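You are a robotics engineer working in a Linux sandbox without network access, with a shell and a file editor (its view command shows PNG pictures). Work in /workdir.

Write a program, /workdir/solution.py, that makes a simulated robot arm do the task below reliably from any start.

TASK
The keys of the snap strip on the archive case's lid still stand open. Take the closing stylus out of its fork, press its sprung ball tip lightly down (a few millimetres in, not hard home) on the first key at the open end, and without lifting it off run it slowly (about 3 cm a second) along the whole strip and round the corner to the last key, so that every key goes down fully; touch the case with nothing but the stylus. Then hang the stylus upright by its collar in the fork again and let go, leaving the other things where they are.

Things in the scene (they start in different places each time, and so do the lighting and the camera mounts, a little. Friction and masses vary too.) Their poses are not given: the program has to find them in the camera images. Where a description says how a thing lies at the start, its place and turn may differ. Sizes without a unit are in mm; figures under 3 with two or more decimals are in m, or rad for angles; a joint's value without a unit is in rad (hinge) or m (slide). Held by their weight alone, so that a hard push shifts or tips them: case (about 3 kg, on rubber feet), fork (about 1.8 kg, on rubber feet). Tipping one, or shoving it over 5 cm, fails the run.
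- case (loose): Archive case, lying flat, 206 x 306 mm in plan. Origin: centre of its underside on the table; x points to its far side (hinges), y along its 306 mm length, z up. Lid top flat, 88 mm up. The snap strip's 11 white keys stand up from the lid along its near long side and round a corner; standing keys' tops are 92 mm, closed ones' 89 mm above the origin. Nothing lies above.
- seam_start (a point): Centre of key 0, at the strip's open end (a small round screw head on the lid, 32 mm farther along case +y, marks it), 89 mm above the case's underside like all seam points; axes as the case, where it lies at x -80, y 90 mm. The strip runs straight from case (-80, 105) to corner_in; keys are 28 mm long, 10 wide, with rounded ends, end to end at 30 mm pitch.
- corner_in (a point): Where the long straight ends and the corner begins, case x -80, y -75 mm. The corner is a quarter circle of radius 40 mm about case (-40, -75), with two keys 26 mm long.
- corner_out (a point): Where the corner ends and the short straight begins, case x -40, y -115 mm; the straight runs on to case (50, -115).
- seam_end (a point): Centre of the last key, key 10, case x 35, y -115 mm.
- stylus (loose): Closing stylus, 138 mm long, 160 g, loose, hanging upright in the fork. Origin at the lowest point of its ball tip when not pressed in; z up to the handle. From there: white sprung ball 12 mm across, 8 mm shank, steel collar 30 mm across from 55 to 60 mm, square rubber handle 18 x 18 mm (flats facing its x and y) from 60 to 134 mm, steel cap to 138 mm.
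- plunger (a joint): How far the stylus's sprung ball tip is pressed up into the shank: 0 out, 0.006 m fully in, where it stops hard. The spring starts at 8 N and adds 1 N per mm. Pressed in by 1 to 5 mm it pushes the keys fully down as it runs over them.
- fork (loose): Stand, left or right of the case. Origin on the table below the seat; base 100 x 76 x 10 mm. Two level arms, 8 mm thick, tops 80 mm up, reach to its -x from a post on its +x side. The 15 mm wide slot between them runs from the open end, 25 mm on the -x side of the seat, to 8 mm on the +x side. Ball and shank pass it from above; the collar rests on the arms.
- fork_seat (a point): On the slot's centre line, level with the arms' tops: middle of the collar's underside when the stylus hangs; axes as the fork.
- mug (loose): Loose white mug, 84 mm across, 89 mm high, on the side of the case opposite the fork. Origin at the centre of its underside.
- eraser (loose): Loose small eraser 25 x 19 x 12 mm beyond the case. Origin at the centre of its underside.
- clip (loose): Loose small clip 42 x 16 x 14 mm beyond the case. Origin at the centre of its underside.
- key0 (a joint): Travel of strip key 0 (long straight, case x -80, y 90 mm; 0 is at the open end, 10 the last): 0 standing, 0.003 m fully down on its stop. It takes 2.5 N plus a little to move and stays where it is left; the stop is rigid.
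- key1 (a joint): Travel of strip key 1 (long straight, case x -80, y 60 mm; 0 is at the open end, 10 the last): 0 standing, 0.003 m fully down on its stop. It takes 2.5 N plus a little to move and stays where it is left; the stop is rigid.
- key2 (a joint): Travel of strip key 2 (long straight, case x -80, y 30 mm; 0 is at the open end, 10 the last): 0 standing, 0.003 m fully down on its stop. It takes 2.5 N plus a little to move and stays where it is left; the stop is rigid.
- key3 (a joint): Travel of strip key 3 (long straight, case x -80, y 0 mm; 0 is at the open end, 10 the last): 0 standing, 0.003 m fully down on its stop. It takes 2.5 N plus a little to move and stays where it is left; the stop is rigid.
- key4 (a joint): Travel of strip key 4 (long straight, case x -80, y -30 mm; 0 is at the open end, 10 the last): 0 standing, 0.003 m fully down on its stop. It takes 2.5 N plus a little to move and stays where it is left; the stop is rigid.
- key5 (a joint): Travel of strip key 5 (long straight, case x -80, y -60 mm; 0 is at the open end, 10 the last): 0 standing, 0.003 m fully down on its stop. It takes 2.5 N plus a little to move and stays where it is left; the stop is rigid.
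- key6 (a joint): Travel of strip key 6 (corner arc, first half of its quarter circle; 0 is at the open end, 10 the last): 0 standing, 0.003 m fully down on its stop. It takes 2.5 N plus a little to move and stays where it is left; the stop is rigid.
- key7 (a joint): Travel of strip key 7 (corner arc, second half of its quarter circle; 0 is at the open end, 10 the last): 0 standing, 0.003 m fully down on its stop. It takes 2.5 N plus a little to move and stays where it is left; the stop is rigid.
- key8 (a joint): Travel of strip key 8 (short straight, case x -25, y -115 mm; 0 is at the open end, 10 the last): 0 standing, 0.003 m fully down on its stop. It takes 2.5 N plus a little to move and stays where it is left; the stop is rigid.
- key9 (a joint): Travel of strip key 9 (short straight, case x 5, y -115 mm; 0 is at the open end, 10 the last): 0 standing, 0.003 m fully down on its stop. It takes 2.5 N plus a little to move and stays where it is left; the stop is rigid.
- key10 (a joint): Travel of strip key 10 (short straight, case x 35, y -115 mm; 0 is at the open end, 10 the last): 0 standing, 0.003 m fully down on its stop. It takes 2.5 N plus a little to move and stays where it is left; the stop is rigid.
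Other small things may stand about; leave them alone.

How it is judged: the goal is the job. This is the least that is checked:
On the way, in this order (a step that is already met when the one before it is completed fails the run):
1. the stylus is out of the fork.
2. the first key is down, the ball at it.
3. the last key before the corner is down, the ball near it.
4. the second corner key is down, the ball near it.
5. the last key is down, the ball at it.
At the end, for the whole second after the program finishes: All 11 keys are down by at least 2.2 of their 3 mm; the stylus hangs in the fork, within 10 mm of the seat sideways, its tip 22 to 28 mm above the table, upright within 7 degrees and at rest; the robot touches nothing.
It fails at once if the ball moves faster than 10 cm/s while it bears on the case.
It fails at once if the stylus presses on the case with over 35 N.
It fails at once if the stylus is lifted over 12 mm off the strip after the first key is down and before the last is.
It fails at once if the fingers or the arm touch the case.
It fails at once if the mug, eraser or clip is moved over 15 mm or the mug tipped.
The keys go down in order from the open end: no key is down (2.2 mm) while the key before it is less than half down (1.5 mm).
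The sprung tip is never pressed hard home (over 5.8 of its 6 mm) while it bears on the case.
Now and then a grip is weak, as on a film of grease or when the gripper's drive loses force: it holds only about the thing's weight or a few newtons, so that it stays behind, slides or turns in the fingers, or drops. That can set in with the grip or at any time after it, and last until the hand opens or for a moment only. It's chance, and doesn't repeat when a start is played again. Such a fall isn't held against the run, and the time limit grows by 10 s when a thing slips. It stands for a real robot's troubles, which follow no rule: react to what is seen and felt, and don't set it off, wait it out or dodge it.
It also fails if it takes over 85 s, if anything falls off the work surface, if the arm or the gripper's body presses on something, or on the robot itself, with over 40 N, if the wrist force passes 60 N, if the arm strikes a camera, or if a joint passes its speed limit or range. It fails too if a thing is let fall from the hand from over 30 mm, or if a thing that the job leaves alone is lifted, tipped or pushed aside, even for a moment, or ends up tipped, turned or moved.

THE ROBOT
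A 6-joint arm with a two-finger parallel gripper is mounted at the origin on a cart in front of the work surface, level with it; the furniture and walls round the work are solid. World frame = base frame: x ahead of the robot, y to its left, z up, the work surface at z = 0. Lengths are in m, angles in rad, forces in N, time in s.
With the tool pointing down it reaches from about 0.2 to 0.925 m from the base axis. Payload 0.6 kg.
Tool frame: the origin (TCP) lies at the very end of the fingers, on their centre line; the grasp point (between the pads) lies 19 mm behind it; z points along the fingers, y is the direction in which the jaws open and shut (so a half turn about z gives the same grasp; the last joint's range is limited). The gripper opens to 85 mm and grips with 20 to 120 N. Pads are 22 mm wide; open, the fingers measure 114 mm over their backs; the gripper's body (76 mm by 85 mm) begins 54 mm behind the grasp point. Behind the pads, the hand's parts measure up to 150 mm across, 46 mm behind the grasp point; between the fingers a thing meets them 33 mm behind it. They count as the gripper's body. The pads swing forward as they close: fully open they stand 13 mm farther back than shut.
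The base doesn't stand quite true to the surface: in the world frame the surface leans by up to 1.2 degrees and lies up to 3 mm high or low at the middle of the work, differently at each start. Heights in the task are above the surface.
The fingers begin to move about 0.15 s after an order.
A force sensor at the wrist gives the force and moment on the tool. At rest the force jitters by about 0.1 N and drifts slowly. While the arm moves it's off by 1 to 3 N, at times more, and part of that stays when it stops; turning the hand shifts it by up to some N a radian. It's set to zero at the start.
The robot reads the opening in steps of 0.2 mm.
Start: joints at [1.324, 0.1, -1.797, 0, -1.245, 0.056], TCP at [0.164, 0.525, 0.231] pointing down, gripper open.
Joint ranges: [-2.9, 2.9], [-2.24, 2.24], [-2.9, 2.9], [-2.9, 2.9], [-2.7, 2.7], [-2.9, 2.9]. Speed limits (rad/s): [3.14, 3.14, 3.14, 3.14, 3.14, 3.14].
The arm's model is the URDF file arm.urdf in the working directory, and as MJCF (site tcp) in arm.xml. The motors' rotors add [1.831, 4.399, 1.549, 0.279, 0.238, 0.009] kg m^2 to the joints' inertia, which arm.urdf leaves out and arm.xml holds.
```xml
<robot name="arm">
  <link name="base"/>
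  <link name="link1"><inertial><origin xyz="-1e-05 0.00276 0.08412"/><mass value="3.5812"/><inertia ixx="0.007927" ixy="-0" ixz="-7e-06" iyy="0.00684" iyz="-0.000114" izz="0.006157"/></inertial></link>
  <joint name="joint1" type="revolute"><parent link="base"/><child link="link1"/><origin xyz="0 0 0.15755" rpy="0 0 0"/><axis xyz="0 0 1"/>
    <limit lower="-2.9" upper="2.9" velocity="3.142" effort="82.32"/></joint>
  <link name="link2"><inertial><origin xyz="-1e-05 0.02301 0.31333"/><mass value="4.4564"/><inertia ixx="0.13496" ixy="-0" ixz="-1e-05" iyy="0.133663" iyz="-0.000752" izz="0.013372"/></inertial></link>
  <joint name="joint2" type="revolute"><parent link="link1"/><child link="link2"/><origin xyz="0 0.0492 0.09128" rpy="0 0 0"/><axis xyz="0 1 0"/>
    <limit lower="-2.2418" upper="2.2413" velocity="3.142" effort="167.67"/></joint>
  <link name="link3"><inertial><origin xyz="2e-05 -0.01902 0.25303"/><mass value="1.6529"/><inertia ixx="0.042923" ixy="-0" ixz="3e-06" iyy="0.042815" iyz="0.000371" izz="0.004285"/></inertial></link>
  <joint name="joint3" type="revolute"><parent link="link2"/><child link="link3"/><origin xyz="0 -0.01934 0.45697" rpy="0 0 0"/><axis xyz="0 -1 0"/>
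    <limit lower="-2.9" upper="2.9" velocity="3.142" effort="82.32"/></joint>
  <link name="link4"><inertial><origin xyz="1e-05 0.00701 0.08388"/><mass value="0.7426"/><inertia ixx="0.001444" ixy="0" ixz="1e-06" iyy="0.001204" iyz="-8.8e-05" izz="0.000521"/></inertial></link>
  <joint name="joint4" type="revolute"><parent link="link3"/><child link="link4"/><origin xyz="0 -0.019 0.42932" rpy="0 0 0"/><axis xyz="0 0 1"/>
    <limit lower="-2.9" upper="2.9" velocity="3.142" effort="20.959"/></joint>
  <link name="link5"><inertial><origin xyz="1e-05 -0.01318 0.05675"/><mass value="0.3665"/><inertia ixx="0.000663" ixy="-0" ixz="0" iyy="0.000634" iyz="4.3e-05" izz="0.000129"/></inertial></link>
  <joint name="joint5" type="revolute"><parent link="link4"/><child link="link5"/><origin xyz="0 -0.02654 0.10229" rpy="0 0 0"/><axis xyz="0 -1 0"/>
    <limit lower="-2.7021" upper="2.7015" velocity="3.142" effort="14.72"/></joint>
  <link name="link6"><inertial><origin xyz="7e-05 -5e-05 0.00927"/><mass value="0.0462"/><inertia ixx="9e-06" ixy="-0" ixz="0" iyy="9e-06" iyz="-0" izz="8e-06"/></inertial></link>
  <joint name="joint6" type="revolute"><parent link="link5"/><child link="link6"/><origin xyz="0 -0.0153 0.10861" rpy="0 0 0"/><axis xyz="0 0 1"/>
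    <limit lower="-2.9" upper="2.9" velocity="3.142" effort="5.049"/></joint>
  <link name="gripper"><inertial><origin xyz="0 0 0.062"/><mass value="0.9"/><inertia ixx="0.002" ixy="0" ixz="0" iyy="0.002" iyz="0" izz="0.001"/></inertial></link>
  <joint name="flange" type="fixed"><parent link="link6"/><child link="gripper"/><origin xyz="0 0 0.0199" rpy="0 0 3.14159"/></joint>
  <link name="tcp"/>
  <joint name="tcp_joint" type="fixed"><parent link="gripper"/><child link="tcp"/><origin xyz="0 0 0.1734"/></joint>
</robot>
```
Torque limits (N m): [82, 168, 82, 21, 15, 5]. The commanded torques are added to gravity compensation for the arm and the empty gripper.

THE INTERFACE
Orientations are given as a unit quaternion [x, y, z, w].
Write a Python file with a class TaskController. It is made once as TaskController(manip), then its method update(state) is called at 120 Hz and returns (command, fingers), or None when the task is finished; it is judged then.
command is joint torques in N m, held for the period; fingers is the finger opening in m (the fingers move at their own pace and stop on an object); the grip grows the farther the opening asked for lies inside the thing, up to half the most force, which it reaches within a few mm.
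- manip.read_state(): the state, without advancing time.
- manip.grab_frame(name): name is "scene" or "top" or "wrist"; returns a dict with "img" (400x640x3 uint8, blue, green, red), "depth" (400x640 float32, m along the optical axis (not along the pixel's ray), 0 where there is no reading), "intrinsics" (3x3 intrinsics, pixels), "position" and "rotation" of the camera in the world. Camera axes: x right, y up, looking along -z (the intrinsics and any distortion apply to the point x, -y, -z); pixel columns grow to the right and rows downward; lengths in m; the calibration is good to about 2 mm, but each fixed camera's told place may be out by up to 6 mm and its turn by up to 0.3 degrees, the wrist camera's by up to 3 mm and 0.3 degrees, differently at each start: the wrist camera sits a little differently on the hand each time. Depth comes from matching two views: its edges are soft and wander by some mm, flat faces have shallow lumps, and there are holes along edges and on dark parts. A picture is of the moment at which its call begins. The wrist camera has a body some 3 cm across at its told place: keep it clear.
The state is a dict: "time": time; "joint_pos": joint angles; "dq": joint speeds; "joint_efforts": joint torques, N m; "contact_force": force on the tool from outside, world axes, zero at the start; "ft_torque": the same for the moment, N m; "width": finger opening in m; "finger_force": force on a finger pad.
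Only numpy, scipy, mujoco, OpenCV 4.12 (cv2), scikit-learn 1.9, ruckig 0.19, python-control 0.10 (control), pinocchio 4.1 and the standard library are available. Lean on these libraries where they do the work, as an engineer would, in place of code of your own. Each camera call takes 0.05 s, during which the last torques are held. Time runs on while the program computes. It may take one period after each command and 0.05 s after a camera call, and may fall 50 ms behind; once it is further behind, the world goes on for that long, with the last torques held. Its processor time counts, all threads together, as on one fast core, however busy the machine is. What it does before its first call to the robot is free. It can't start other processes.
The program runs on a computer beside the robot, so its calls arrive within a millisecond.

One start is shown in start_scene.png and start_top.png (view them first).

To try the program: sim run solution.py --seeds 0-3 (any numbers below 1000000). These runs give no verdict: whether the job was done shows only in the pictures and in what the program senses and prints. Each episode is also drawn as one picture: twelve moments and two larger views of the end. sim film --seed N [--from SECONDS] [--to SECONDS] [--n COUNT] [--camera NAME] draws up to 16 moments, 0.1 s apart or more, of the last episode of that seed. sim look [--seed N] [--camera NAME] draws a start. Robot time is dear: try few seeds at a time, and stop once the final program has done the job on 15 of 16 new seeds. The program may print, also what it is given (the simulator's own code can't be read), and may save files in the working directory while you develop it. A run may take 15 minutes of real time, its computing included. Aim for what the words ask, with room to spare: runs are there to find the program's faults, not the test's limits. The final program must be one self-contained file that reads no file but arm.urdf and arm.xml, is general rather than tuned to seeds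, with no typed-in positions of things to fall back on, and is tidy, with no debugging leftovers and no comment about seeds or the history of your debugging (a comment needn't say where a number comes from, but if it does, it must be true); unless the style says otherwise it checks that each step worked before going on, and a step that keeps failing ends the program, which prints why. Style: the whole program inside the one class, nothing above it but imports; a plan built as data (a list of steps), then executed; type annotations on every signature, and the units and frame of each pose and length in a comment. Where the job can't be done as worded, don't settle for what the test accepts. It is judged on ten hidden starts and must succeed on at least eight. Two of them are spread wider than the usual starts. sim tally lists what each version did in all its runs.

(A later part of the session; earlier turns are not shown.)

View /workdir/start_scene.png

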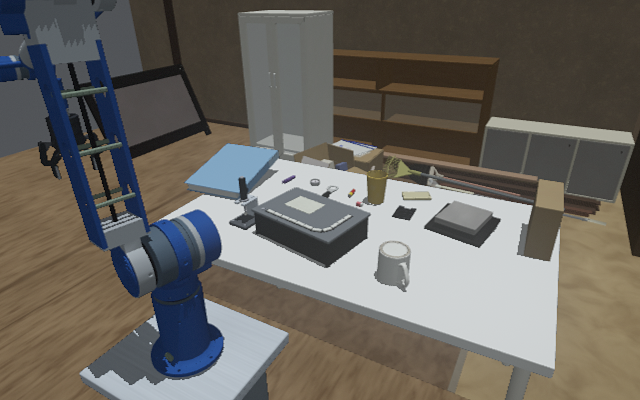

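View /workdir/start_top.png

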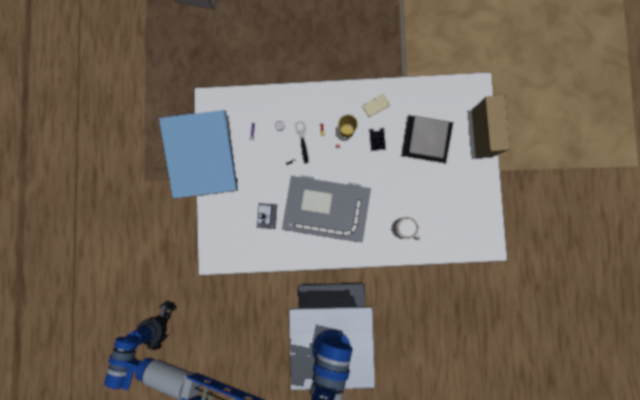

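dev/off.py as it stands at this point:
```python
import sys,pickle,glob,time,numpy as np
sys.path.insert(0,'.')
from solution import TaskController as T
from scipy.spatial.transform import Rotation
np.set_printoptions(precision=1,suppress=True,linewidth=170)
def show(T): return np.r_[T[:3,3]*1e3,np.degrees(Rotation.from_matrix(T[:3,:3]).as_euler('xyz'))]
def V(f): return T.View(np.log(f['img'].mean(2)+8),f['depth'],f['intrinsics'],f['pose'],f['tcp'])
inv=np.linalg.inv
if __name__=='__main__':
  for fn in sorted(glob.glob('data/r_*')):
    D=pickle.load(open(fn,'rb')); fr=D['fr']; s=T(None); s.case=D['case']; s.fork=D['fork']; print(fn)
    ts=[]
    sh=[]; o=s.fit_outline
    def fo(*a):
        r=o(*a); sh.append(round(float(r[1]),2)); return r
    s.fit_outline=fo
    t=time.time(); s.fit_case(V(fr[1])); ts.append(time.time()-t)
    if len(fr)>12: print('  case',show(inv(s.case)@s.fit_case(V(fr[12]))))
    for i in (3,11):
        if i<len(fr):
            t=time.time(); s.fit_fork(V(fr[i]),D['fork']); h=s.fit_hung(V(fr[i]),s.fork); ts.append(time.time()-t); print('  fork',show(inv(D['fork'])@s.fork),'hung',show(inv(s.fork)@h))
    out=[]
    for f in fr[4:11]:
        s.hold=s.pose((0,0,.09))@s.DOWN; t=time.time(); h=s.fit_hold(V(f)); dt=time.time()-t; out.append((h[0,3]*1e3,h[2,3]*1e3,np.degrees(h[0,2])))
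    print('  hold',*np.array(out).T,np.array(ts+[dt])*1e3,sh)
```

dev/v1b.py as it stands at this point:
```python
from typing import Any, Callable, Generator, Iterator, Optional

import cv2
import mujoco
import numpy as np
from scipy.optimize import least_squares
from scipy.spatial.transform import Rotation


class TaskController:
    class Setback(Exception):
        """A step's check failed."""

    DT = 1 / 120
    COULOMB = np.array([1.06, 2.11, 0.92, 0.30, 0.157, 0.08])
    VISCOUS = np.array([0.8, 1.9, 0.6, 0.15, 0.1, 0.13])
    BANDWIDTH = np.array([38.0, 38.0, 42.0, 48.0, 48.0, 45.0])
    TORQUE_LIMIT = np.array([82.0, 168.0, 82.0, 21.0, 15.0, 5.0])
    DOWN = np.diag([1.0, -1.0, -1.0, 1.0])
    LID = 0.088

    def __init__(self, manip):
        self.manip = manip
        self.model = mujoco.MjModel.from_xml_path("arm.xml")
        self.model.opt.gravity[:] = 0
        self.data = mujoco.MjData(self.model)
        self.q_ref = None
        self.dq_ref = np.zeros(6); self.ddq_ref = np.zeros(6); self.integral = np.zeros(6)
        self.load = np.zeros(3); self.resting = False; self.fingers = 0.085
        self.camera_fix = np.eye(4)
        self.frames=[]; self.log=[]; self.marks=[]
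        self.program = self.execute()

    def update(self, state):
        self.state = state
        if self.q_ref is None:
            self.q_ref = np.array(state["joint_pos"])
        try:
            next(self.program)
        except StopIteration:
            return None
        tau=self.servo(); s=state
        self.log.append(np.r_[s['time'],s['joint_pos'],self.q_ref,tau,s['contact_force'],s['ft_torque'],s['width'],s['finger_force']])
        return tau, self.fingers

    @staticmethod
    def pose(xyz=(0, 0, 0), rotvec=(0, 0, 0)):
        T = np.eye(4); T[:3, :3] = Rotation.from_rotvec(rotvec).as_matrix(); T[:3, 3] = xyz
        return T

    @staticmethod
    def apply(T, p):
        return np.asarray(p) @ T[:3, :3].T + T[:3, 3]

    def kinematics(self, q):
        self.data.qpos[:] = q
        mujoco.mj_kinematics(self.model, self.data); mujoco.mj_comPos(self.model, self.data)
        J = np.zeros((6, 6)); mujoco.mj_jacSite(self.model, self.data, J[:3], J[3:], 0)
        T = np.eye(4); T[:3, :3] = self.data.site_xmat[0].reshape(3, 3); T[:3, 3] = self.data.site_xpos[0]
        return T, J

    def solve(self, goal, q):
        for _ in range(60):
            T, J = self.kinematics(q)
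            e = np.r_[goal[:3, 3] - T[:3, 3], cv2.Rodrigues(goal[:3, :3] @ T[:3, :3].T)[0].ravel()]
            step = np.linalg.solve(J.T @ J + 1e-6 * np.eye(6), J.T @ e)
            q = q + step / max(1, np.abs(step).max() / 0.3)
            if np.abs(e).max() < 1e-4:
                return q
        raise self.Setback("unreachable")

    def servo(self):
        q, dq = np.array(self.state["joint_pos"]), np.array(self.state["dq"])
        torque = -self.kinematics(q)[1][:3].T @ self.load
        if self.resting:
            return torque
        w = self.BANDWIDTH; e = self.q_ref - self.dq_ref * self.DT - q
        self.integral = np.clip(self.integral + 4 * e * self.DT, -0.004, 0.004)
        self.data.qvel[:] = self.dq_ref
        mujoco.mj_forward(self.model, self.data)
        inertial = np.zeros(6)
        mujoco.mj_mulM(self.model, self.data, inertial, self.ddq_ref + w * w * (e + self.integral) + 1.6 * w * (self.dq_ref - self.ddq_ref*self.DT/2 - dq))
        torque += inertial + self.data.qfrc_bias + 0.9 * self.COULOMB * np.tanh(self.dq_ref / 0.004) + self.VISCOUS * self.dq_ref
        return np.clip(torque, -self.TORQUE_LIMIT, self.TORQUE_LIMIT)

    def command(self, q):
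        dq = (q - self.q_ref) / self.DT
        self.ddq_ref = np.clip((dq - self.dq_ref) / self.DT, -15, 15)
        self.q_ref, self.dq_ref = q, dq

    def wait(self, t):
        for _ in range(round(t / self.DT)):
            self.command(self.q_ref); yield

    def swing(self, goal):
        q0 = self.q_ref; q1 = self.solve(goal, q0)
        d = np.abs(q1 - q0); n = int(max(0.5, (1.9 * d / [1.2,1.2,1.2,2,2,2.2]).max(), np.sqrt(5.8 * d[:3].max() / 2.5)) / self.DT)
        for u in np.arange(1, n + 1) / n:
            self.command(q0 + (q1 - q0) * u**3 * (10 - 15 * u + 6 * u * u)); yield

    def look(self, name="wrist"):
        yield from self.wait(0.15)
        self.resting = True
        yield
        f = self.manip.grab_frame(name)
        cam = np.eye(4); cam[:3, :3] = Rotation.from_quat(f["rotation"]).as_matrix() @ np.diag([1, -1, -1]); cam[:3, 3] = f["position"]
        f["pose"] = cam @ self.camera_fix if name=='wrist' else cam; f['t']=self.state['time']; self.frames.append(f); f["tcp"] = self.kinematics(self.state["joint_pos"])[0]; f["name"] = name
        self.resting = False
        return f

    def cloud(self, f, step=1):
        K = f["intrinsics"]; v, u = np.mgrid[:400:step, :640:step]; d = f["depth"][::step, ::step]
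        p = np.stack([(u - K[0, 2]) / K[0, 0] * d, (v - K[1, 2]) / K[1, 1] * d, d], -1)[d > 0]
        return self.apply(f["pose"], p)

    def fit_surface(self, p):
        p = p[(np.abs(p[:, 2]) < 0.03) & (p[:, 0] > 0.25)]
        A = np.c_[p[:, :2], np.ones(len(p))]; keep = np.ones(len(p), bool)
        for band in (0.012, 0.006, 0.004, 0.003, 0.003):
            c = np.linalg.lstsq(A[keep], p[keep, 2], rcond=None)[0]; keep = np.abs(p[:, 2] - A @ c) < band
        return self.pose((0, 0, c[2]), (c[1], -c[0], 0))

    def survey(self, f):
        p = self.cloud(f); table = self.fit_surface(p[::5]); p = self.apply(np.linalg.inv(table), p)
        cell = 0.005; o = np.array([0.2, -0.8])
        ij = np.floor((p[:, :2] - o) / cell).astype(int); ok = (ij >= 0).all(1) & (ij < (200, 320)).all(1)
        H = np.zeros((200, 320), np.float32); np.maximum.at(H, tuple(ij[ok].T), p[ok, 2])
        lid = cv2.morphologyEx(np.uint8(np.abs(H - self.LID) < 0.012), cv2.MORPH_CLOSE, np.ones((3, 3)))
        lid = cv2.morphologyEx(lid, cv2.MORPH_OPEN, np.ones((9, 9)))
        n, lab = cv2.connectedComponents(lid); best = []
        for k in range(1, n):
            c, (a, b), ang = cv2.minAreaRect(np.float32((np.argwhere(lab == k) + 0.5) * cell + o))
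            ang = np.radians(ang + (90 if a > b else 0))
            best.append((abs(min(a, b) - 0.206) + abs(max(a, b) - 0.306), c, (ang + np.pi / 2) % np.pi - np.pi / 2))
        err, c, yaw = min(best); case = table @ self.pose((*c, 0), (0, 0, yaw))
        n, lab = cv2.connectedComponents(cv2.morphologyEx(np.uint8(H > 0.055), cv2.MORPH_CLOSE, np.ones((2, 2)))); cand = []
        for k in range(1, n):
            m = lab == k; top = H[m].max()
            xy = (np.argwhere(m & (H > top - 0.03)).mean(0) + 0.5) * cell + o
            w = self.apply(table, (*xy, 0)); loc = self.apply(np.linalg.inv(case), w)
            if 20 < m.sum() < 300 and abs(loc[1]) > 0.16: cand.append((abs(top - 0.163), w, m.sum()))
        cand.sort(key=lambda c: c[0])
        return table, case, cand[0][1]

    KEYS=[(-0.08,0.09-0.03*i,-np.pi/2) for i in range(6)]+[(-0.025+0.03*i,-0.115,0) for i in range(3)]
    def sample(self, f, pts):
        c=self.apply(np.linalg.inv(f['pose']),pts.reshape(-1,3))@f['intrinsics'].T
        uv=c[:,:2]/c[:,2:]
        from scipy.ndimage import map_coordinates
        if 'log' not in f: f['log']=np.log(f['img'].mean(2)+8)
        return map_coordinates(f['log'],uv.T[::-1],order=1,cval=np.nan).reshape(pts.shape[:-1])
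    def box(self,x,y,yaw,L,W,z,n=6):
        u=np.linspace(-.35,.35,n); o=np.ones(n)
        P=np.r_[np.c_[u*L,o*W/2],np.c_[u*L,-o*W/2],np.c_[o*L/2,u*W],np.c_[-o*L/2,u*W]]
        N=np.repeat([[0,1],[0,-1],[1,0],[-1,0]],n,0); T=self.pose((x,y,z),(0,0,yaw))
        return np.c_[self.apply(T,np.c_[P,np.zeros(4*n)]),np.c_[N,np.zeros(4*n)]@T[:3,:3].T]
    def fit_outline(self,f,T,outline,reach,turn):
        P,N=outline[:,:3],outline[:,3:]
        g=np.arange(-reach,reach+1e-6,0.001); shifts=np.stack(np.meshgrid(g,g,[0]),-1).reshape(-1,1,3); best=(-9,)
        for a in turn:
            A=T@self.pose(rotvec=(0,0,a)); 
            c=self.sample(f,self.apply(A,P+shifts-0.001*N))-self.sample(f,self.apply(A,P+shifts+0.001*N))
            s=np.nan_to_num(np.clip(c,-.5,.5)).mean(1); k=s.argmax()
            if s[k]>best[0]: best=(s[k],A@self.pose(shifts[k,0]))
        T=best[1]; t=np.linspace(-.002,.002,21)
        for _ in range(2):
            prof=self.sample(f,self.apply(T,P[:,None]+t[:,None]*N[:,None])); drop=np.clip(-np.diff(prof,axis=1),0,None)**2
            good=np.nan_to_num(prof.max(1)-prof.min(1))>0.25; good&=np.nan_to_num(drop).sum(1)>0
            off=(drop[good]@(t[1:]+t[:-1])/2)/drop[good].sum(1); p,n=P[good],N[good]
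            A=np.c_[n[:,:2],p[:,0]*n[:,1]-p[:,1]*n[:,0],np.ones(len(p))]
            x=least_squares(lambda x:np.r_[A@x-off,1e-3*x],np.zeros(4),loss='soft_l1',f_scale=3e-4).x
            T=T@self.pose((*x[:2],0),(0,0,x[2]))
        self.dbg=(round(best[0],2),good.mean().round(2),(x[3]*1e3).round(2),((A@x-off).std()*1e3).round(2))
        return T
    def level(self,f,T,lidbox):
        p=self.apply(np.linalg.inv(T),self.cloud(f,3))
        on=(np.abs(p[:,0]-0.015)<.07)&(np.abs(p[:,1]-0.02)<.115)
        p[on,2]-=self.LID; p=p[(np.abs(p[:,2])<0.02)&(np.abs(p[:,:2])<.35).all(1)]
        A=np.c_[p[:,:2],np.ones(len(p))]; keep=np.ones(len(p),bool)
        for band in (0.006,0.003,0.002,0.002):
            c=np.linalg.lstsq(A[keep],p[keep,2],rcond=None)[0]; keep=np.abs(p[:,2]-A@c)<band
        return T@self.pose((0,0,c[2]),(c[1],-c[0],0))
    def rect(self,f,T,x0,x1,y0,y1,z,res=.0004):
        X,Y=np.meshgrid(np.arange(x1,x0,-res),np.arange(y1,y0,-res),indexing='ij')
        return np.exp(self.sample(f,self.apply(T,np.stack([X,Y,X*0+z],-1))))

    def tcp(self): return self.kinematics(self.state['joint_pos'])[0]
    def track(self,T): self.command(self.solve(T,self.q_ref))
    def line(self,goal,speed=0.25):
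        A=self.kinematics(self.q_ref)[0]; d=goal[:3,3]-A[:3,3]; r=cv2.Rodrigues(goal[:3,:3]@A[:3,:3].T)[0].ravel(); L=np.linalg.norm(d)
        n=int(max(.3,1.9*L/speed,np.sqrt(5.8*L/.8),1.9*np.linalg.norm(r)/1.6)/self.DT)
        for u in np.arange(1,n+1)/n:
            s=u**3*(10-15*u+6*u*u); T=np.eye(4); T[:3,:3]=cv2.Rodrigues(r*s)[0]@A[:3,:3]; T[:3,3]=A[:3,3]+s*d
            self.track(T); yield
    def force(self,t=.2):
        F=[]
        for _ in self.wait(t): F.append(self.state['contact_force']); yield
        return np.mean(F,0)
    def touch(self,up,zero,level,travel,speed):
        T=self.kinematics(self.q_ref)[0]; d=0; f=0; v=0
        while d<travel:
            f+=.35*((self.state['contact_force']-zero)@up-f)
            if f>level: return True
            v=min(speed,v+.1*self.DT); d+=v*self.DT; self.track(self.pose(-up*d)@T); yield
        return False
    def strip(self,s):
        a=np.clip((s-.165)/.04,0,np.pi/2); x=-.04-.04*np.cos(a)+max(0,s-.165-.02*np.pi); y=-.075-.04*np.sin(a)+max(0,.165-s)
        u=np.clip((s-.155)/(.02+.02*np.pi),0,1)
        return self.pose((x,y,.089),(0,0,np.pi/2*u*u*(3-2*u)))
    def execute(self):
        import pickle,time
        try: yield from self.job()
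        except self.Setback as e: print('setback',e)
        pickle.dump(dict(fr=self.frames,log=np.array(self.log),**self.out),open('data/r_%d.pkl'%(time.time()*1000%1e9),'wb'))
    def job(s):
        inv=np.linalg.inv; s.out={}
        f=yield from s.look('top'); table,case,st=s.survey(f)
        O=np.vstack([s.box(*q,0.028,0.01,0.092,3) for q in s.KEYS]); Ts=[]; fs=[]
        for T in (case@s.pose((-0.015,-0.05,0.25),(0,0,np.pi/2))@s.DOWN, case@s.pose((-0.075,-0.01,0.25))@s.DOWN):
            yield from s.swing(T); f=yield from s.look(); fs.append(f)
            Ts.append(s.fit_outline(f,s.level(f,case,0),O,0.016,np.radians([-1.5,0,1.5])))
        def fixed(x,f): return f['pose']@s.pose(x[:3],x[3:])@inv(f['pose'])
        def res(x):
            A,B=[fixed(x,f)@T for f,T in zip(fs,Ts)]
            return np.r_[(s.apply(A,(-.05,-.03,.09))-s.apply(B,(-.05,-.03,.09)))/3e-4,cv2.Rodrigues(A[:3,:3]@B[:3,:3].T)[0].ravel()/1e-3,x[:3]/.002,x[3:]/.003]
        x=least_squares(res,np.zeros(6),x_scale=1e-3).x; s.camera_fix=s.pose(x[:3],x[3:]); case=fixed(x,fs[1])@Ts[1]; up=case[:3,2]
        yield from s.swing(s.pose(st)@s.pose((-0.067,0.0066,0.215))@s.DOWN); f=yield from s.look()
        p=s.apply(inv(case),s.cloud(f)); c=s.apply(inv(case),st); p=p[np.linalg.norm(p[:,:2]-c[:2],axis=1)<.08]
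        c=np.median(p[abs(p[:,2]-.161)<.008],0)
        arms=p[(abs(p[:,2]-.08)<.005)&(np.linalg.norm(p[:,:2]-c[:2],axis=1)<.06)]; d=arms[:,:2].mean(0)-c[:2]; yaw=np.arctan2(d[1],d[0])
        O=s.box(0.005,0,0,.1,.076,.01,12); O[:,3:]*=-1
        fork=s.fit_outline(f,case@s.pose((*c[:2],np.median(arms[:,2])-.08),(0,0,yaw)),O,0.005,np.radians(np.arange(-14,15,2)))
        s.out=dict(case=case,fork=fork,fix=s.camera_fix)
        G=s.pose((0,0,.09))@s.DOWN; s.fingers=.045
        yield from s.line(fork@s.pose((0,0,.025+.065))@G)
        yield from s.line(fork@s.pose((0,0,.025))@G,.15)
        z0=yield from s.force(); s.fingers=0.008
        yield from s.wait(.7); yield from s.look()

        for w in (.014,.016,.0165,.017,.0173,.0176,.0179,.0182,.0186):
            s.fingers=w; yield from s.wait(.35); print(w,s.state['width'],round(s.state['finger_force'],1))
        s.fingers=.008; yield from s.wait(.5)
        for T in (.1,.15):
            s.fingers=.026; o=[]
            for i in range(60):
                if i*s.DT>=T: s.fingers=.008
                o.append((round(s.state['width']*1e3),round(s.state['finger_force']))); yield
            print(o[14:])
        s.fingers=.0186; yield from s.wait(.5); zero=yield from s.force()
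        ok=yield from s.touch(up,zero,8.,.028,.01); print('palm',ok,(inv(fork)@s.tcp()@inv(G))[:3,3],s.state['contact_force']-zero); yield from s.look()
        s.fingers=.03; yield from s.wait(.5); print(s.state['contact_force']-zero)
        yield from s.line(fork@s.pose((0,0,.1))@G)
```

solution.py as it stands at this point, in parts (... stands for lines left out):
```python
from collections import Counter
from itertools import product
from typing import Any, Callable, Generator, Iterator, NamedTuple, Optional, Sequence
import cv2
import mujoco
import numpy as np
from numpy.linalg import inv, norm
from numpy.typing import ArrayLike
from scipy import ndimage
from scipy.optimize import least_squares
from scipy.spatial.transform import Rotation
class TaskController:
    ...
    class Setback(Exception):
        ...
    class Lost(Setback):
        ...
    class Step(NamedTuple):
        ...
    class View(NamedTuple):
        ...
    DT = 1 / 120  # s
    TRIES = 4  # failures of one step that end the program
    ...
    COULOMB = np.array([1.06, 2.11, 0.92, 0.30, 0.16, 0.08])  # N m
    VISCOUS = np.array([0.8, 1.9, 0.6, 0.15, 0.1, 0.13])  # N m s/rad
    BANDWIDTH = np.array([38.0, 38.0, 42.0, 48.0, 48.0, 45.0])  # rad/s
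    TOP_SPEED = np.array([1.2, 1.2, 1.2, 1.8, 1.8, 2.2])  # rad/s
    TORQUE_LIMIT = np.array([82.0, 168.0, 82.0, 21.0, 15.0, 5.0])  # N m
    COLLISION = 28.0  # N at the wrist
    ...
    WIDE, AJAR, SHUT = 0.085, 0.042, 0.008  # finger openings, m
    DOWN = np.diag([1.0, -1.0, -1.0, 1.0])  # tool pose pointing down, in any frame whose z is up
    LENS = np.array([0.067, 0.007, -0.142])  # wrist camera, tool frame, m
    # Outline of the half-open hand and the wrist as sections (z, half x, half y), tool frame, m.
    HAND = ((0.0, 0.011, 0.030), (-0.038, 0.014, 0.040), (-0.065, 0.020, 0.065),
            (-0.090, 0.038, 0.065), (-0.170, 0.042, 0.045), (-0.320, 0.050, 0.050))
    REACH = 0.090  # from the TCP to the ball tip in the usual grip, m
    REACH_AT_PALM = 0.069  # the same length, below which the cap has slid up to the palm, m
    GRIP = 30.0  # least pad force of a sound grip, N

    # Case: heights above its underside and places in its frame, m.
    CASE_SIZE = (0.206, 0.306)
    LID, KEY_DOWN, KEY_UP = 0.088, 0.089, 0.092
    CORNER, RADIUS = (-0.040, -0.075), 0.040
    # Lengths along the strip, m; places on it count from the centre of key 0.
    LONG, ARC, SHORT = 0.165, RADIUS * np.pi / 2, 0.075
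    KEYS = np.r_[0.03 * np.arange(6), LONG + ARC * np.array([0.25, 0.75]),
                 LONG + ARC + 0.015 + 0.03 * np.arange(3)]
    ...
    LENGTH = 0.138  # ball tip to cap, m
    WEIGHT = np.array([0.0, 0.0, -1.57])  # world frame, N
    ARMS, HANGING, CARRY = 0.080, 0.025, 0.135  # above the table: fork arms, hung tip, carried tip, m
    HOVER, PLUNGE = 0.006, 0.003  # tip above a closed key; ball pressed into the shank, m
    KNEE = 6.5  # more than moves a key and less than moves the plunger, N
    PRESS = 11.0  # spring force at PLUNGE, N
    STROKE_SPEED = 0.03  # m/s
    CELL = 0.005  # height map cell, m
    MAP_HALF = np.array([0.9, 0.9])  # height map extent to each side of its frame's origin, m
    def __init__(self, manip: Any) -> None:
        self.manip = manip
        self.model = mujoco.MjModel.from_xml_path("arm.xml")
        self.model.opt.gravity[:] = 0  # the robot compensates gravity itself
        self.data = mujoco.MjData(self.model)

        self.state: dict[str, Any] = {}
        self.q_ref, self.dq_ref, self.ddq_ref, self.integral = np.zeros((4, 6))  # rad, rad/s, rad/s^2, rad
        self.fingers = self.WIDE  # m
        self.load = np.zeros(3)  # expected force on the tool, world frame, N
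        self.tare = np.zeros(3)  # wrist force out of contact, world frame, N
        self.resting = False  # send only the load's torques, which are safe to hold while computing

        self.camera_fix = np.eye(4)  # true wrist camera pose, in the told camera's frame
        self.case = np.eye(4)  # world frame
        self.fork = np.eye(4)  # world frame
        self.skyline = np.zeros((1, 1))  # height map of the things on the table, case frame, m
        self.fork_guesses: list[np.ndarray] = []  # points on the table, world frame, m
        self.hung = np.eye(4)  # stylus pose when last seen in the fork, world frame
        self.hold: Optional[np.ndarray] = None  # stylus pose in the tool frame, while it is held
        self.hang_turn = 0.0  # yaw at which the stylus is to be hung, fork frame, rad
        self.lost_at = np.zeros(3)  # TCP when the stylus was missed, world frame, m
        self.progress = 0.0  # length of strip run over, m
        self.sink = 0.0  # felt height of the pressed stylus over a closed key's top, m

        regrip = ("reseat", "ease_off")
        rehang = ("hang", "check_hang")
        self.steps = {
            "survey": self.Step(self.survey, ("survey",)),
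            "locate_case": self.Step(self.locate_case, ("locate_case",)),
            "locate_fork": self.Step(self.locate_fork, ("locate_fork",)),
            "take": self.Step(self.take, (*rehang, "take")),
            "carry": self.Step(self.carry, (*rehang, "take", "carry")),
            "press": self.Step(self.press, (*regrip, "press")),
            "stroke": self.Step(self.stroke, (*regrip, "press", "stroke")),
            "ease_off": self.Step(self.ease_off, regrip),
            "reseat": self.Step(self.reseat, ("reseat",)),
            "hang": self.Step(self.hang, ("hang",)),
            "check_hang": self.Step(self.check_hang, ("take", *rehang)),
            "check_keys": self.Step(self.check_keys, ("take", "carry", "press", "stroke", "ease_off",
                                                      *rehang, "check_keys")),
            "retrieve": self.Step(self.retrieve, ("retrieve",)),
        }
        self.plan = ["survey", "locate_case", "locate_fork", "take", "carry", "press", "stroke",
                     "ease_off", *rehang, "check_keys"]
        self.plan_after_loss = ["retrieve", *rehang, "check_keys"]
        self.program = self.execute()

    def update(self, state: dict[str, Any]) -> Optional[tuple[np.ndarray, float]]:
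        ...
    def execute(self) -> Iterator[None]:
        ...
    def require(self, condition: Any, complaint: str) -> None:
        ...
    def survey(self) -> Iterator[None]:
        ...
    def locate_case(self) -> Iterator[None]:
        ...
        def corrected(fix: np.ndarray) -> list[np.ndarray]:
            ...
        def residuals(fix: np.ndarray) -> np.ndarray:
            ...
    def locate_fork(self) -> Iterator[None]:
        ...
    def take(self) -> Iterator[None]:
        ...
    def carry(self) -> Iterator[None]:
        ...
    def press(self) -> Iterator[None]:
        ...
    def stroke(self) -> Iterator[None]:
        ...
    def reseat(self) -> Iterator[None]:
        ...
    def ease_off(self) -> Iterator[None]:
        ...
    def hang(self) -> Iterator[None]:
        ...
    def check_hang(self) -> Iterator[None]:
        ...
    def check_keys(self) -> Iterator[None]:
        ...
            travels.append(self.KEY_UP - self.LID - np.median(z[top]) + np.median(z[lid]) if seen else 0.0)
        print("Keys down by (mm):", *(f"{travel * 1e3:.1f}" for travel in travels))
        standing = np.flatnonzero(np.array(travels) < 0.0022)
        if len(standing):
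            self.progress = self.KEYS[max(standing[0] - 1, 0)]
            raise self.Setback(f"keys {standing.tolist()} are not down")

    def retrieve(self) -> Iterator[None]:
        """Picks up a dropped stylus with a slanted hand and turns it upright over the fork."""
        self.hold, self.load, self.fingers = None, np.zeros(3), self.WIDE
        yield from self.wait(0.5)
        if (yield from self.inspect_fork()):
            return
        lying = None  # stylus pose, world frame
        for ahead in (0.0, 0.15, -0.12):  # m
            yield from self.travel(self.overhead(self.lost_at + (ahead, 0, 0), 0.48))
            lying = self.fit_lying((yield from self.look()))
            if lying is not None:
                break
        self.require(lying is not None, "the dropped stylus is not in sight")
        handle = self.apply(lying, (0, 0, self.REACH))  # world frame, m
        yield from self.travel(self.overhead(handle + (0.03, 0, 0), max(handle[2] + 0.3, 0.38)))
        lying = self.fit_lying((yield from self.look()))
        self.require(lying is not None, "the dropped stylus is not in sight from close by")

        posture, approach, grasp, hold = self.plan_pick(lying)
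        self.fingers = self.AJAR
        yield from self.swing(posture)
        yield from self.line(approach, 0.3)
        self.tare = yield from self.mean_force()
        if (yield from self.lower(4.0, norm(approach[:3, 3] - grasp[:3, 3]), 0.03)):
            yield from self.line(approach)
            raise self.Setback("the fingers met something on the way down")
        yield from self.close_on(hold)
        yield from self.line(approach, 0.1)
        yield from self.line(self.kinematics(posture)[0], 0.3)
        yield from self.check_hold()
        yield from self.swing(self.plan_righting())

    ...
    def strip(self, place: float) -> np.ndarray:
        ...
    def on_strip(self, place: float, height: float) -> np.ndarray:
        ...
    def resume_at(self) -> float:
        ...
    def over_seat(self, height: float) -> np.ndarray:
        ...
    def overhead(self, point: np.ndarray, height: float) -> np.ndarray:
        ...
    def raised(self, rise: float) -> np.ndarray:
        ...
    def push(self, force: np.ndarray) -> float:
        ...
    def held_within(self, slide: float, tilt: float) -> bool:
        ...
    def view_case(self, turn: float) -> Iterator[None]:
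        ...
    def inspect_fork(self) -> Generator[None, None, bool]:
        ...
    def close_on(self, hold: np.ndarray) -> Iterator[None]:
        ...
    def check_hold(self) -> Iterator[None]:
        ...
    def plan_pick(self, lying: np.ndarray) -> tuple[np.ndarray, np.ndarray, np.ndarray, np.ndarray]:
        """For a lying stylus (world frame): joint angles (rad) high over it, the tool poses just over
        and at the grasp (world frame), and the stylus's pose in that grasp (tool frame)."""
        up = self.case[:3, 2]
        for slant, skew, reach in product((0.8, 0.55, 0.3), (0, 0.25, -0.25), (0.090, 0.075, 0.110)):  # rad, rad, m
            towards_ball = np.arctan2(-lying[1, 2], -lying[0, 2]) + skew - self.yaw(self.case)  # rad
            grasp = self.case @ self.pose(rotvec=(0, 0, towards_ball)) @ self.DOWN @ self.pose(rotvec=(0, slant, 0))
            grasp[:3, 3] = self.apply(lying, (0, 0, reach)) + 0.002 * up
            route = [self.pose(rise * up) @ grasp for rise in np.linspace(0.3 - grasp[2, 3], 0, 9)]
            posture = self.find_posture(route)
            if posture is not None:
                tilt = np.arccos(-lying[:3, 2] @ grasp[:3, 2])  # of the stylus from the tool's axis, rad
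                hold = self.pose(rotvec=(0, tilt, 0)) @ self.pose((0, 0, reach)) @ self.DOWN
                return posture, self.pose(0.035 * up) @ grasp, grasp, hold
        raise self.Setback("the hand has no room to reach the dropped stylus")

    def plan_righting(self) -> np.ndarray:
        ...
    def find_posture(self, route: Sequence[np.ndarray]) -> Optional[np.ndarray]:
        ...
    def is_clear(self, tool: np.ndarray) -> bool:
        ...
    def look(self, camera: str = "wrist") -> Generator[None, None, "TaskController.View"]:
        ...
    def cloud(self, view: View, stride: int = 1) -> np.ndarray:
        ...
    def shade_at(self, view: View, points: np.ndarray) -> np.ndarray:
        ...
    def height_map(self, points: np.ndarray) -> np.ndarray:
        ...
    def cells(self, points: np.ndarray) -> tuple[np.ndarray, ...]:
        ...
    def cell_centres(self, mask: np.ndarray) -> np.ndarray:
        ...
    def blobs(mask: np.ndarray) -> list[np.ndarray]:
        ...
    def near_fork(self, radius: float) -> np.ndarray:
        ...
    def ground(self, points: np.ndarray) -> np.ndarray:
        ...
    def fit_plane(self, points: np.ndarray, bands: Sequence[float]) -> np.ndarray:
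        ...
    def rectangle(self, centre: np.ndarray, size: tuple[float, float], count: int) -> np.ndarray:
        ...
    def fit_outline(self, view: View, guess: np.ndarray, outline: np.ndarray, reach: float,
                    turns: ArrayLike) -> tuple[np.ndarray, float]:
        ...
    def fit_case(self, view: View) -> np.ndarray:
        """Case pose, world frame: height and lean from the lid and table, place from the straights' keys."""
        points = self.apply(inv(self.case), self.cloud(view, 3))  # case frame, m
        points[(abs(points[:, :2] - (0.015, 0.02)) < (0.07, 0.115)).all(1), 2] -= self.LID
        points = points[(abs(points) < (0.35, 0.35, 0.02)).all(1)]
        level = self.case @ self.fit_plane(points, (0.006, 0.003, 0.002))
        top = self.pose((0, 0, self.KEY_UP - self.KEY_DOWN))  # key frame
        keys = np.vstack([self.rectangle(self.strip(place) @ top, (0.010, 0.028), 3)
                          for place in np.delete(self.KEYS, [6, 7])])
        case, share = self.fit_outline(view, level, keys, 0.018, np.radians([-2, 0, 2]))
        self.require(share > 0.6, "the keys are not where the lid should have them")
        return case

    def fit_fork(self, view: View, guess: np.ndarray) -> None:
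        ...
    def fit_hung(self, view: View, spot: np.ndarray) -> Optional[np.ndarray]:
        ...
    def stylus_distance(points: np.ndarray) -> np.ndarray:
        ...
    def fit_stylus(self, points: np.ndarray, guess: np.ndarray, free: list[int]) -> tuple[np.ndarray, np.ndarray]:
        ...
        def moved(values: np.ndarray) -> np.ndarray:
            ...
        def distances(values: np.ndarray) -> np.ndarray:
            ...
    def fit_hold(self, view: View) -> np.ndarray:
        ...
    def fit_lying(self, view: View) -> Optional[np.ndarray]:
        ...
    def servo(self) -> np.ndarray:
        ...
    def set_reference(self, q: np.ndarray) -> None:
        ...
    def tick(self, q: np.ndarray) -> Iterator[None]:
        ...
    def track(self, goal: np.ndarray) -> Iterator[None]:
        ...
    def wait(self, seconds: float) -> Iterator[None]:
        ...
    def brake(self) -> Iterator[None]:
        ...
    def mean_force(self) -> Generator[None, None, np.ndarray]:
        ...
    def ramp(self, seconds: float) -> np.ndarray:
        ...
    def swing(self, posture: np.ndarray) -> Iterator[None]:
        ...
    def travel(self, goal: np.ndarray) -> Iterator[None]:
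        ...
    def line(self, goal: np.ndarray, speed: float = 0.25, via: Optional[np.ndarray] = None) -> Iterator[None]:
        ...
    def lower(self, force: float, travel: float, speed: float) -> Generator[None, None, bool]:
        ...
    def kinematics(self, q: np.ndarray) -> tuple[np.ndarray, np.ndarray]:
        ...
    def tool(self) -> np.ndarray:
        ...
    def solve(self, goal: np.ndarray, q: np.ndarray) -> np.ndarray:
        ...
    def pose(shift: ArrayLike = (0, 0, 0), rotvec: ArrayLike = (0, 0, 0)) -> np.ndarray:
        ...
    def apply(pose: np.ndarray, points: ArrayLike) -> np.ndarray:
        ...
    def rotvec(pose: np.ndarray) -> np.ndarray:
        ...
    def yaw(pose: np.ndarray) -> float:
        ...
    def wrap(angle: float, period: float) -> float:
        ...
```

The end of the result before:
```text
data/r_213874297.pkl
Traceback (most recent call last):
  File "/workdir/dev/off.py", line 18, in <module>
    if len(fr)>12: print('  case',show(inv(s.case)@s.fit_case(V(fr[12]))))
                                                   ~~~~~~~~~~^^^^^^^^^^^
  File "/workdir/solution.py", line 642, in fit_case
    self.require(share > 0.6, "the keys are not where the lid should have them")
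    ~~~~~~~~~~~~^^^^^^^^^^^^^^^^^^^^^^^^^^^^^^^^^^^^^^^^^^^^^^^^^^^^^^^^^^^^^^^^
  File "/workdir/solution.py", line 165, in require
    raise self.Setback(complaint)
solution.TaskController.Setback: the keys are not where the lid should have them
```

```bash
cd /workdir; python - <<'E'
s=open('solution.py').read()
a=s.index("        top = self.pose((0, 0, self.KEY_UP - self.KEY_DOWN))"); b=s.index("        case, share = self.fit_outline(view, level")
s=s[:a]+'''        standing = self.pose((0, 0, self.KEY_UP - self.KEY_DOWN))  # top of an open key, key frame
        keys = np.vstack([self.rectangle(self.strip(place), (0.010, 0.025), 3) if place <= self.progress > 0
                          else self.rectangle(self.strip(place) @ standing, (0.010, 0.028), 3)
                          for place in np.delete(self.KEYS, [6, 7])])  # a closed key's rounded ends are sunk
'''+s[b:]
s=s.replace("share > 0.6,","share > 0.45,")
open('solution.py','w').write(s)
E
sed -i "s/if len(fr)>12: print('  case'/s.progress=1\n    if len(fr)>12: print('  case'/" dev/off.py;OMP_NUM_THREADS=1 python dev/off.py; wc solution.py
```

```text
data/r_213874297.pkl
  case [-0.1  0.   0.   0.  -0.  -0. ]
  fork [ 0.  0.  0.  0.  0. -0.] hung [ 0.1  0.1 25.   0.   0.  -2. ]
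  fork [-0.2 -0.  -0.   0.   0.  -0. ] hung [ 0.4  0.1 25.   0.   0.  -1.9]
  hold [ 0.5 -0.3 -0.3 -0.6 -0.1 -0.5 -0.4] [90.  90.  90.  89.9 89.9 90.  89.9] [-0.2  0.1  0.1  0.3  0.   0.2  0.1] [79.8 69.2 73.2 42.8] [0.97, 1.0, 1.0, 0.88, 1.0, 1.0]
data/r_213876792.pkl
  case [-0.2  0.2  0.   0.  -0.   0. ]
  fork [ 0. -0. -0.  0.  0.  0.] hung [ 0.2  0.  25.   0.   0.   5.7]
  fork [ 0. -0. -0.  0.  0.  0.] hung [ 0.3  0.3 25.   0.   0.   4.8]
  hold [ 0.9 -0.4 -0.4 -0.3 -0.5 -0.6 -0.6] [89.4 89.5 89.5 89.4 89.5 89.5 89.5] [-0.5  0.2  0.2  0.1  0.3  0.3  0.3] [82.9 66.5 67.1 38.5] [0.94, 1.0, 1.0, 1.0, 1.0, 1.0]
data/r_213876866.pkl
  case [-0.2 -0.   0.  -0.  -0.  -0. ]
  fork [-0.  -0.  -0.   0.   0.  -0.1] hung [ 0.3  0.  25.   0.   0.  -1.8]
  fork [-0.1 -0.1 -0.   0.   0.   0. ] hung [ 0.3  0.2 25.   0.   0.  -0.6]
  hold [ 1.  -0.1 -0.1 -0.3 -0.3  0.3 -0.1] [90.  90.1 90.  90.  90.  90.  90. ] [-0.6 -0.   0.   0.1  0.1 -0.2  0. ] [75.3 62.9 59.4 35.7] [0.95, 0.99, 1.0, 1.0, 1.0, 1.0]
data/r_213957745.pkl
  case [-0.1 -0.  -0.   0.   0.  -0. ]
  fork [-0. -0.  0.  0.  0. -0.] hung [ 0.1  0.1 25.   0.   0.  -2. ]
  fork [-0.1 -0.   0.   0.   0.  -0. ] hung [ 0.3  0.3 25.   0.   0.  -2.5]
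  hold [ 1.2  0.2 -0.2 -0.   0.2  0.1 -0. ] [90.8 90.8 90.8 90.9 90.8 90.8 90.8] [-0.6 -0.1  0.1  0.  -0.1 -0.1  0. ] [68.5 67.6 57.4 36.8] [0.82, 1.0, 1.0, 1.0, 1.0, 1.0]
data/r_213959329.pkl
  case [-0.3 -0.1 -0.  -0.   0.   0. ]
  fork [-0.  -0.   0.  -0.   0.   0.1] hung [ 0.5  0.2 25.   0.   0.   1.8]
  fork [-0.1  0.1  0.  -0.   0.  -0.1] hung [ 0.6  0.  25.   0.   0.   1.9]
  hold [ 1.   0.3 -0.   0.2  0.2  0.2 -0.1] [89.8 89.7 89.8 89.8 89.8 89.8 89.8] [-0.4  0.   0.2 -0.   0.   0.1  0.2] [68.5 67.5 57.3 39. ] [0.89, 1.0, 1.0, 1.0, 1.0, 1.0]
data/r_213960397.pkl
  case [-0.2  0.1 -0.  -0.   0.   0. ]
  fork [-0. -0.  0. -0.  0. -0.] hung [ 0.3  0.2 25.   0.   0.  -0.3]
  fork [-0.1  0.   0.   0.   0.   0.1] hung [ 0.4  0.1 25.   0.   0.  -0.6]
  hold [ 0.8 -0.1 -0.1  0.4 -0.2  0.  -0.4] [89.8 89.8 89.8 89.7 89.8 89.8 89.8] [-0.4  0.   0.  -0.2  0.1 -0.   0.2] [69.1 68.5 60.8 36.5] [0.97, 1.0, 1.0, 1.0, 1.0, 1.0]
data/r_213961973.pkl
  case [-0.1 -0.   0.  -0.   0.   0. ]
  fork [ 0. -0.  0. -0.  0.  0.] hung [ 0.3  0.2 25.   0.   0.  -0.5]
  fork [ 0.1 -0.   0.  -0.   0.   0. ] hung [ 0.4  0.3 25.   0.   0.  -0.2]
  hold [ 1.5  0.3 -0.   0.3 -0.2  0.3  0.6] [90.7 90.6 90.6 90.6 90.5 90.6 90.6] [-0.6  0.1  0.2  0.1  0.3  0.1 -0.1] [69.7 67.6 61.6 37.9] [0.9, 1.0, 1.0, 1.0, 1.0, 1.0]
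data/r_214012116.pkl
  case [-0.  0. -0.  0. -0.  0.]
  fork [ 0.  0.  0. -0.  0. -0.] hung [ 0.1 -0.1 25.   0.   0.  -3. ]
  fork [-0.  -0.1  0.  -0.   0.  -0. ] hung [ 0.1  0.1 25.   0.   0.  -3.5]
  hold [ 0.5 -0.5 -0.4 -0.6 -0.2 -0.2 -0.5] [90.3 90.4 90.4 90.4 90.4 90.4 90.4] [-0.3  0.2  0.1  0.3  0.   0.   0.2] [71.9 71.2 58.9 38.7] [0.91, 1.0, 1.0, 1.0, 1.0, 1.0]
data/r_214015916.pkl
  case [-0.2 -0.1 -0.  -0.   0.  -0. ]
  fork [0. 0. 0. 0. 0. 0.] hung [ 0.1 -0.  25.   0.   0.  -4.1]
  fork [-0.  -0.1 -0.   0.   0.  -0. ] hung [ 0.1  0.3 25.   0.   0.  -4.1]
  hold [ 0.7 -0.1 -0.2 -0.4  0.2 -0.4 -0.5] [90.4 90.4 90.4 90.3 90.4 90.4 90.5] [-0.3  0.   0.1  0.2 -0.1  0.2  0.3] [72.6 69.1 61.  36.6] [0.82, 1.0, 1.0, 1.0, 1.0, 1.0]
data/r_214016529.pkl
  case [-0.1 -0.   0.  -0.   0.  -0.1]
  fork [-0.   0.   0.  -0.   0.  -0.1] hung [ 0.2  0.1 25.  -0.   0.  -0.4]
  fork [ 0.  -0.1  0.   0.   0.   0. ] hung [ 0.2  0.3 25.   0.   0.   0.1]
  hold [2.  0.2 0.6 0.5 0.4 0.6 0.2] [90.5 90.5 90.5 90.5 90.6 90.6 90.5] [-0.9 -0.1 -0.3 -0.2 -0.1 -0.2 -0.1] [71.6 69.4 56.7 36.6] [0.9, 1.0, 1.0, 1.0, 1.0, 1.0]
data/r_214017995.pkl
  case [-0.   0.1  0.   0.  -0.  -0.1]
  fork [-0.   0.   0.   0.   0.  -0.1] hung [-0.1  0.1 25.   0.   0.   0.9]
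  fork [-0.1  0.1  0.   0.   0.  -0. ] hung [ 0.   0.1 25.   0.   0.   1.4]
  hold [ 1.   0.1  0.1  0.3  0.3  0.1 -0. ] [90.6 90.5 90.5 90.4 90.5 90.5 90.5] [-0.6 -0.1 -0.1 -0.2 -0.2 -0.1 -0. ] [69.3 70.  63.8 39.8] [0.87, 1.0, 1.0, 1.0, 1.0, 1.0]
data/r_214158120.pkl
  fork [ 0. -0. -0.  0.  0.  0.] hung [ 0.2  0.  25.   0.   0.   5.7]
  hold [0.9 0.6] [89.4 65.7] [-0.5 -0.2] [70.9 60.2 38.1] [0.94, 1.0, 1.0]
  889  6157 51536 solution.py
```

```bash
cd /workdir; python - <<'E'
s=open('solution.py').read()
def rep(a,b):
    global s
    assert s.count(a)==1,a
    s=s.replace(a,b)
rep('''            "retrieve": self.Step(self.retrieve, ("retrieve",)),
''','''            "pick_up": self.Step(self.pick_up, ("pick_up",)),
            "set_upright": self.Step(self.set_upright, ("set_upright",)),
''')
rep('["retrieve", *rehang,','["pick_up", "set_upright", *rehang,')
rep('''    def retrieve(self) -> Iterator[None]:
        """Picks up a dropped stylus with a slanted hand and turns it upright over the fork."""
        self.hold, self.load, self.fingers = None, np.zeros(3), self.WIDE
''','''    def pick_up(self) -> Iterator[None]:
        """Finds a dropped stylus and, unless it fell into the fork, grips it with a slanted hand."""
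        self.fingers = self.WIDE
''')
rep('''        yield from self.line(approach, 0.1)
        yield from self.line(self.kinematics(posture)[0], 0.3)
        yield from self.check_hold()
''','''
    def set_upright(self) -> Iterator[None]:
        """Lifts the stylus that was picked up and turns it upright over the fork."""
        if self.hold is None:
            return
        yield from self.line(self.raised(self.TURNING - self.tool()[2, 3]), 0.3)
        yield from self.check_hold()
''')
rep("np.linspace(0.3 - grasp[2, 3], 0, 9)","np.linspace(self.TURNING - grasp[2, 3], 0, 9)")
rep('''    GRIP = 30.0  # least pad force of a sound grip, N
''','''    GRIP = 15.0  # least pad force of a sound grip, N
    TURNING = 0.30  # TCP height at which the wrist has room to turn over, world frame, m
''')
rep('''        keys = np.vstack([self.rectangle(self.strip(place), (0.010, 0.025), 3) if place <= self.progress > 0
''','''        keys = np.vstack([self.rectangle(self.strip(place), (0.010, 0.025), 3) if place < self.progress
''')
open('solution.py','w').write(s)
E
cat > dev/mk.py <<'E'
"""mk.py name step delay opening duration : solution + logging + a forced weak grip (test only)"""
import sys
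name=sys.argv[1]; F=None if len(sys.argv)<3 else (sys.argv[2],*map(float,sys.argv[3:6]))
open(f'dev/t_{name}.py','w').write(open('solution.py').read()+f'''
import pickle,time
Base=TaskController
class TaskController(Base):
    FAULT={F!r}
    def __init__(s,m):
        super().__init__(m); s.log=[]; s.fr=[]; s.began={{}}; s.over=False; s.seq=[]
        def wrap(n,a):
            def f():
                s.began.setdefault(n,s.state['time']); s.seq.append('%s@%.1f'%(n,s.state['time'])); return a()
            return f
        s.steps={{n:v._replace(action=wrap(n,v.action)) for n,v in s.steps.items()}}
        class M:
            def grab_frame(_,n):
                f=m.grab_frame(n); s.img=f['img']; return f
        s.manip=M()
    def look(s,c='wrist'):
        v=yield from super().look(c); s.fr.append(dict(name=c,t=s.state['time'],img=s.img,depth=v.depth,intrinsics=v.intrinsics,pose=v.camera,tcp=v.tool)); return v
    def check_hold(s):
        yield from super().check_hold(); h=s.hold; s.seq.append('[%.1f %.1f %.1f]'%(h[0,3]*1e3,h[2,3]*1e3,np.degrees(np.arcsin(h[0,2]))))
    def update(s,st):
        r=super().update(st)
        if r is None:
            fn='data/{name}_%d.pkl'%(time.time()*1000%1e9); print(fn,*s.seq)
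            pickle.dump(dict(fr=s.fr,log=np.array(s.log),case=s.case,fork=s.fork,fix=s.camera_fix,sky=s.skyline),open(fn,'wb')); return None
        tau,w=r; F=s.FAULT
        if F and not s.over and F[0] in s.began and st['time']>s.began[F[0]]+F[1]:
            if st['time']>s.began[F[0]]+F[1]+F[3] or w>.025: s.over=True
            else: w=F[2]
        s.log.append(np.r_[st['time'],st['joint_pos'],s.q_ref,tau,st['contact_force'],st['ft_torque'],st['width'],st['finger_force']])
        return tau,w
''')
E
python dev/mk.py plain; python dev/mk.py wstroke stroke 3.2 0.01885 99;  python dev/mk.py wtake take 1.9 0.01895 99; python dev/mk.py drop carry 0.4 0.021 0.4
sim run dev/t_plain.py --seeds 18; sim run dev/t_wstroke.py --seeds 19; sim run dev/t_wtake.py --seeds 20; sim run dev/t_drop.py --seeds 7
```

```text
seed 18: ran (36.18 s, 0.06 s of it while the program computed)
  peaks (forces smoothed over 0.04 s; joint_speed as a share of its limit): {'wrist_N': 11.31, 'joint_speed': 0.65}
  printed:
    Keys down by (mm): 3.1 3.0 3.0 3.3 3.1 3.1 2.9 3.0 2.9 3.2 3.1
    Done at 34.8 s: all keys are down and the stylus hangs in the fork.
    data/plain_214540829.pkl survey@0.0 locate_case@0.1 locate_fork@4.2 take@5.5 [-0.1 90.8 -0.1] [-0.6 90.7 0.2] carry@9.2 [-0.3 90.7 0.0] press@10.6 stroke@13.3 ease_off@23.9 [-0.6 90.8 0.2] hang@24.4 [-0.4 90.7 0.1] [0.7 90.8 -0.5] check_hang@32.6 check_keys@33.5
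seed 18 drawn, picture: /workdir/pics/film_19_18.png
1 run
seed 19: ran (81.89 s, 0.27 s of it while the program computed)
  peaks (forces smoothed over 0.04 s; joint_speed as a share of its limit): {'wrist_N': 18.64, 'joint_speed': 0.65}
  printed:
    17.5 s, stroke: the grip has lost its force
    22.1 s, reseat: the stylus takes no load
    26.9 s, reseat: the stylus has left the fingers
    Keys down by (mm): 2.8 3.1 3.0 3.1 3.1 -0.1 -0.2 -0.0 -0.0 0.0 0.1
    52.0 s, check_keys: keys [5, 6, 7, 8, 9, 10] are not down
    Keys down by (mm): 2.9 2.9 3.1 3.1 3.2 3.1 3.0 3.1 3.1 3.1 2.9
    Done at 80.4 s: all keys are down and the stylus hangs in the fork.
    data/wstroke_214696371.pkl survey@0.0 locate_case@0.1 locate_fork@4.4 take@5.9 [0.3 90.2 -0.3] [-0.0 90.1 -0.1] carry@9.6 [-0.1 90.1 -0.1] press@11.4 stroke@14.1 reseat@17.5 reseat@22.1 [61.6 2.3 -82.6] pick_up@27.0 set_upright@36.9 [72.7 18.8 -77.3] hang@41.1 [72.5 18.8 -77.3] [72.6 19.1 -77.1] check_hang@47.0 check_keys@50.5 take@52.1 [0.4 90.3 -0.3] [-0.1 90.3 -0.1] carry@57.1 [-0.3 90.3 0.0] press@59.5 stroke@62.3 ease_off@68.8 [-0.2 90.3 0.0] hang@69.4 [-0.3 90.3 0.0] [1.3 90.3 -0.7] check_hang@78.0 check_keys@79.0
seed 19 drawn, picture: /workdir/pics/film_20_19.png
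1 run
seed 20: ran (42.47 s, 0.14 s of it while the program computed)
  peaks (forces smoothed over 0.04 s; joint_speed as a share of its limit): {'wrist_N': 11.14, 'joint_speed': 0.65}
  printed:
    8.2 s, take: the stylus slid in the fingers
    Keys down by (mm): 3.0 3.1 3.0 3.2 2.9 2.9 3.1 3.0 3.2 3.0 3.2
    Done at 41.0 s: all keys are down and the stylus hangs in the fork.
    data/wtake_214778975.pkl survey@0.0 locate_case@0.1 locate_fork@4.3 take@5.5 [1.3 102.6 -0.7] hang@8.3 [0.9 94.6 -0.5] check_hang@11.1 take@12.1 [0.3 90.9 -0.2] [0.2 90.6 -0.2] carry@15.8 [-0.6 90.7 0.2] press@17.2 stroke@20.0 ease_off@30.5 [-0.2 90.8 -0.0] hang@31.1 [-0.4 90.7 0.1] [0.9 90.8 -0.5] check_hang@38.9 check_keys@39.9
seed 20 drawn, picture: /workdir/pics/film_21_20.png
1 run
seed 7: ran (52.93 s)
  peaks (forces smoothed over 0.04 s; joint_speed as a share of its limit): {'wrist_N': 6.61, 'joint_speed': 0.65}
  printed:
    10.1 s, carry: the stylus has left the fingers
    18.8 s, pick_up: the fingers met something on the way down
    29.7 s, pick_up: the fingers met something on the way down
    40.7 s, pick_up: the fingers met something on the way down
    51.6 s, pick_up: the fingers met something on the way down
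    Giving up: pick_up failed 4 times, last because the fingers met something on the way down.
    data/drop_214877022.pkl survey@0.0 locate_case@0.1 locate_fork@3.8 take@5.4 [-0.2 89.4 -0.0] [-0.3 89.4 0.0] carry@9.1 pick_up@10.3 pick_up@18.8 pick_up@29.7 pick_up@40.7
seed 7 drawn, picture: /workdir/pics/film_22_7.png
1 run
```

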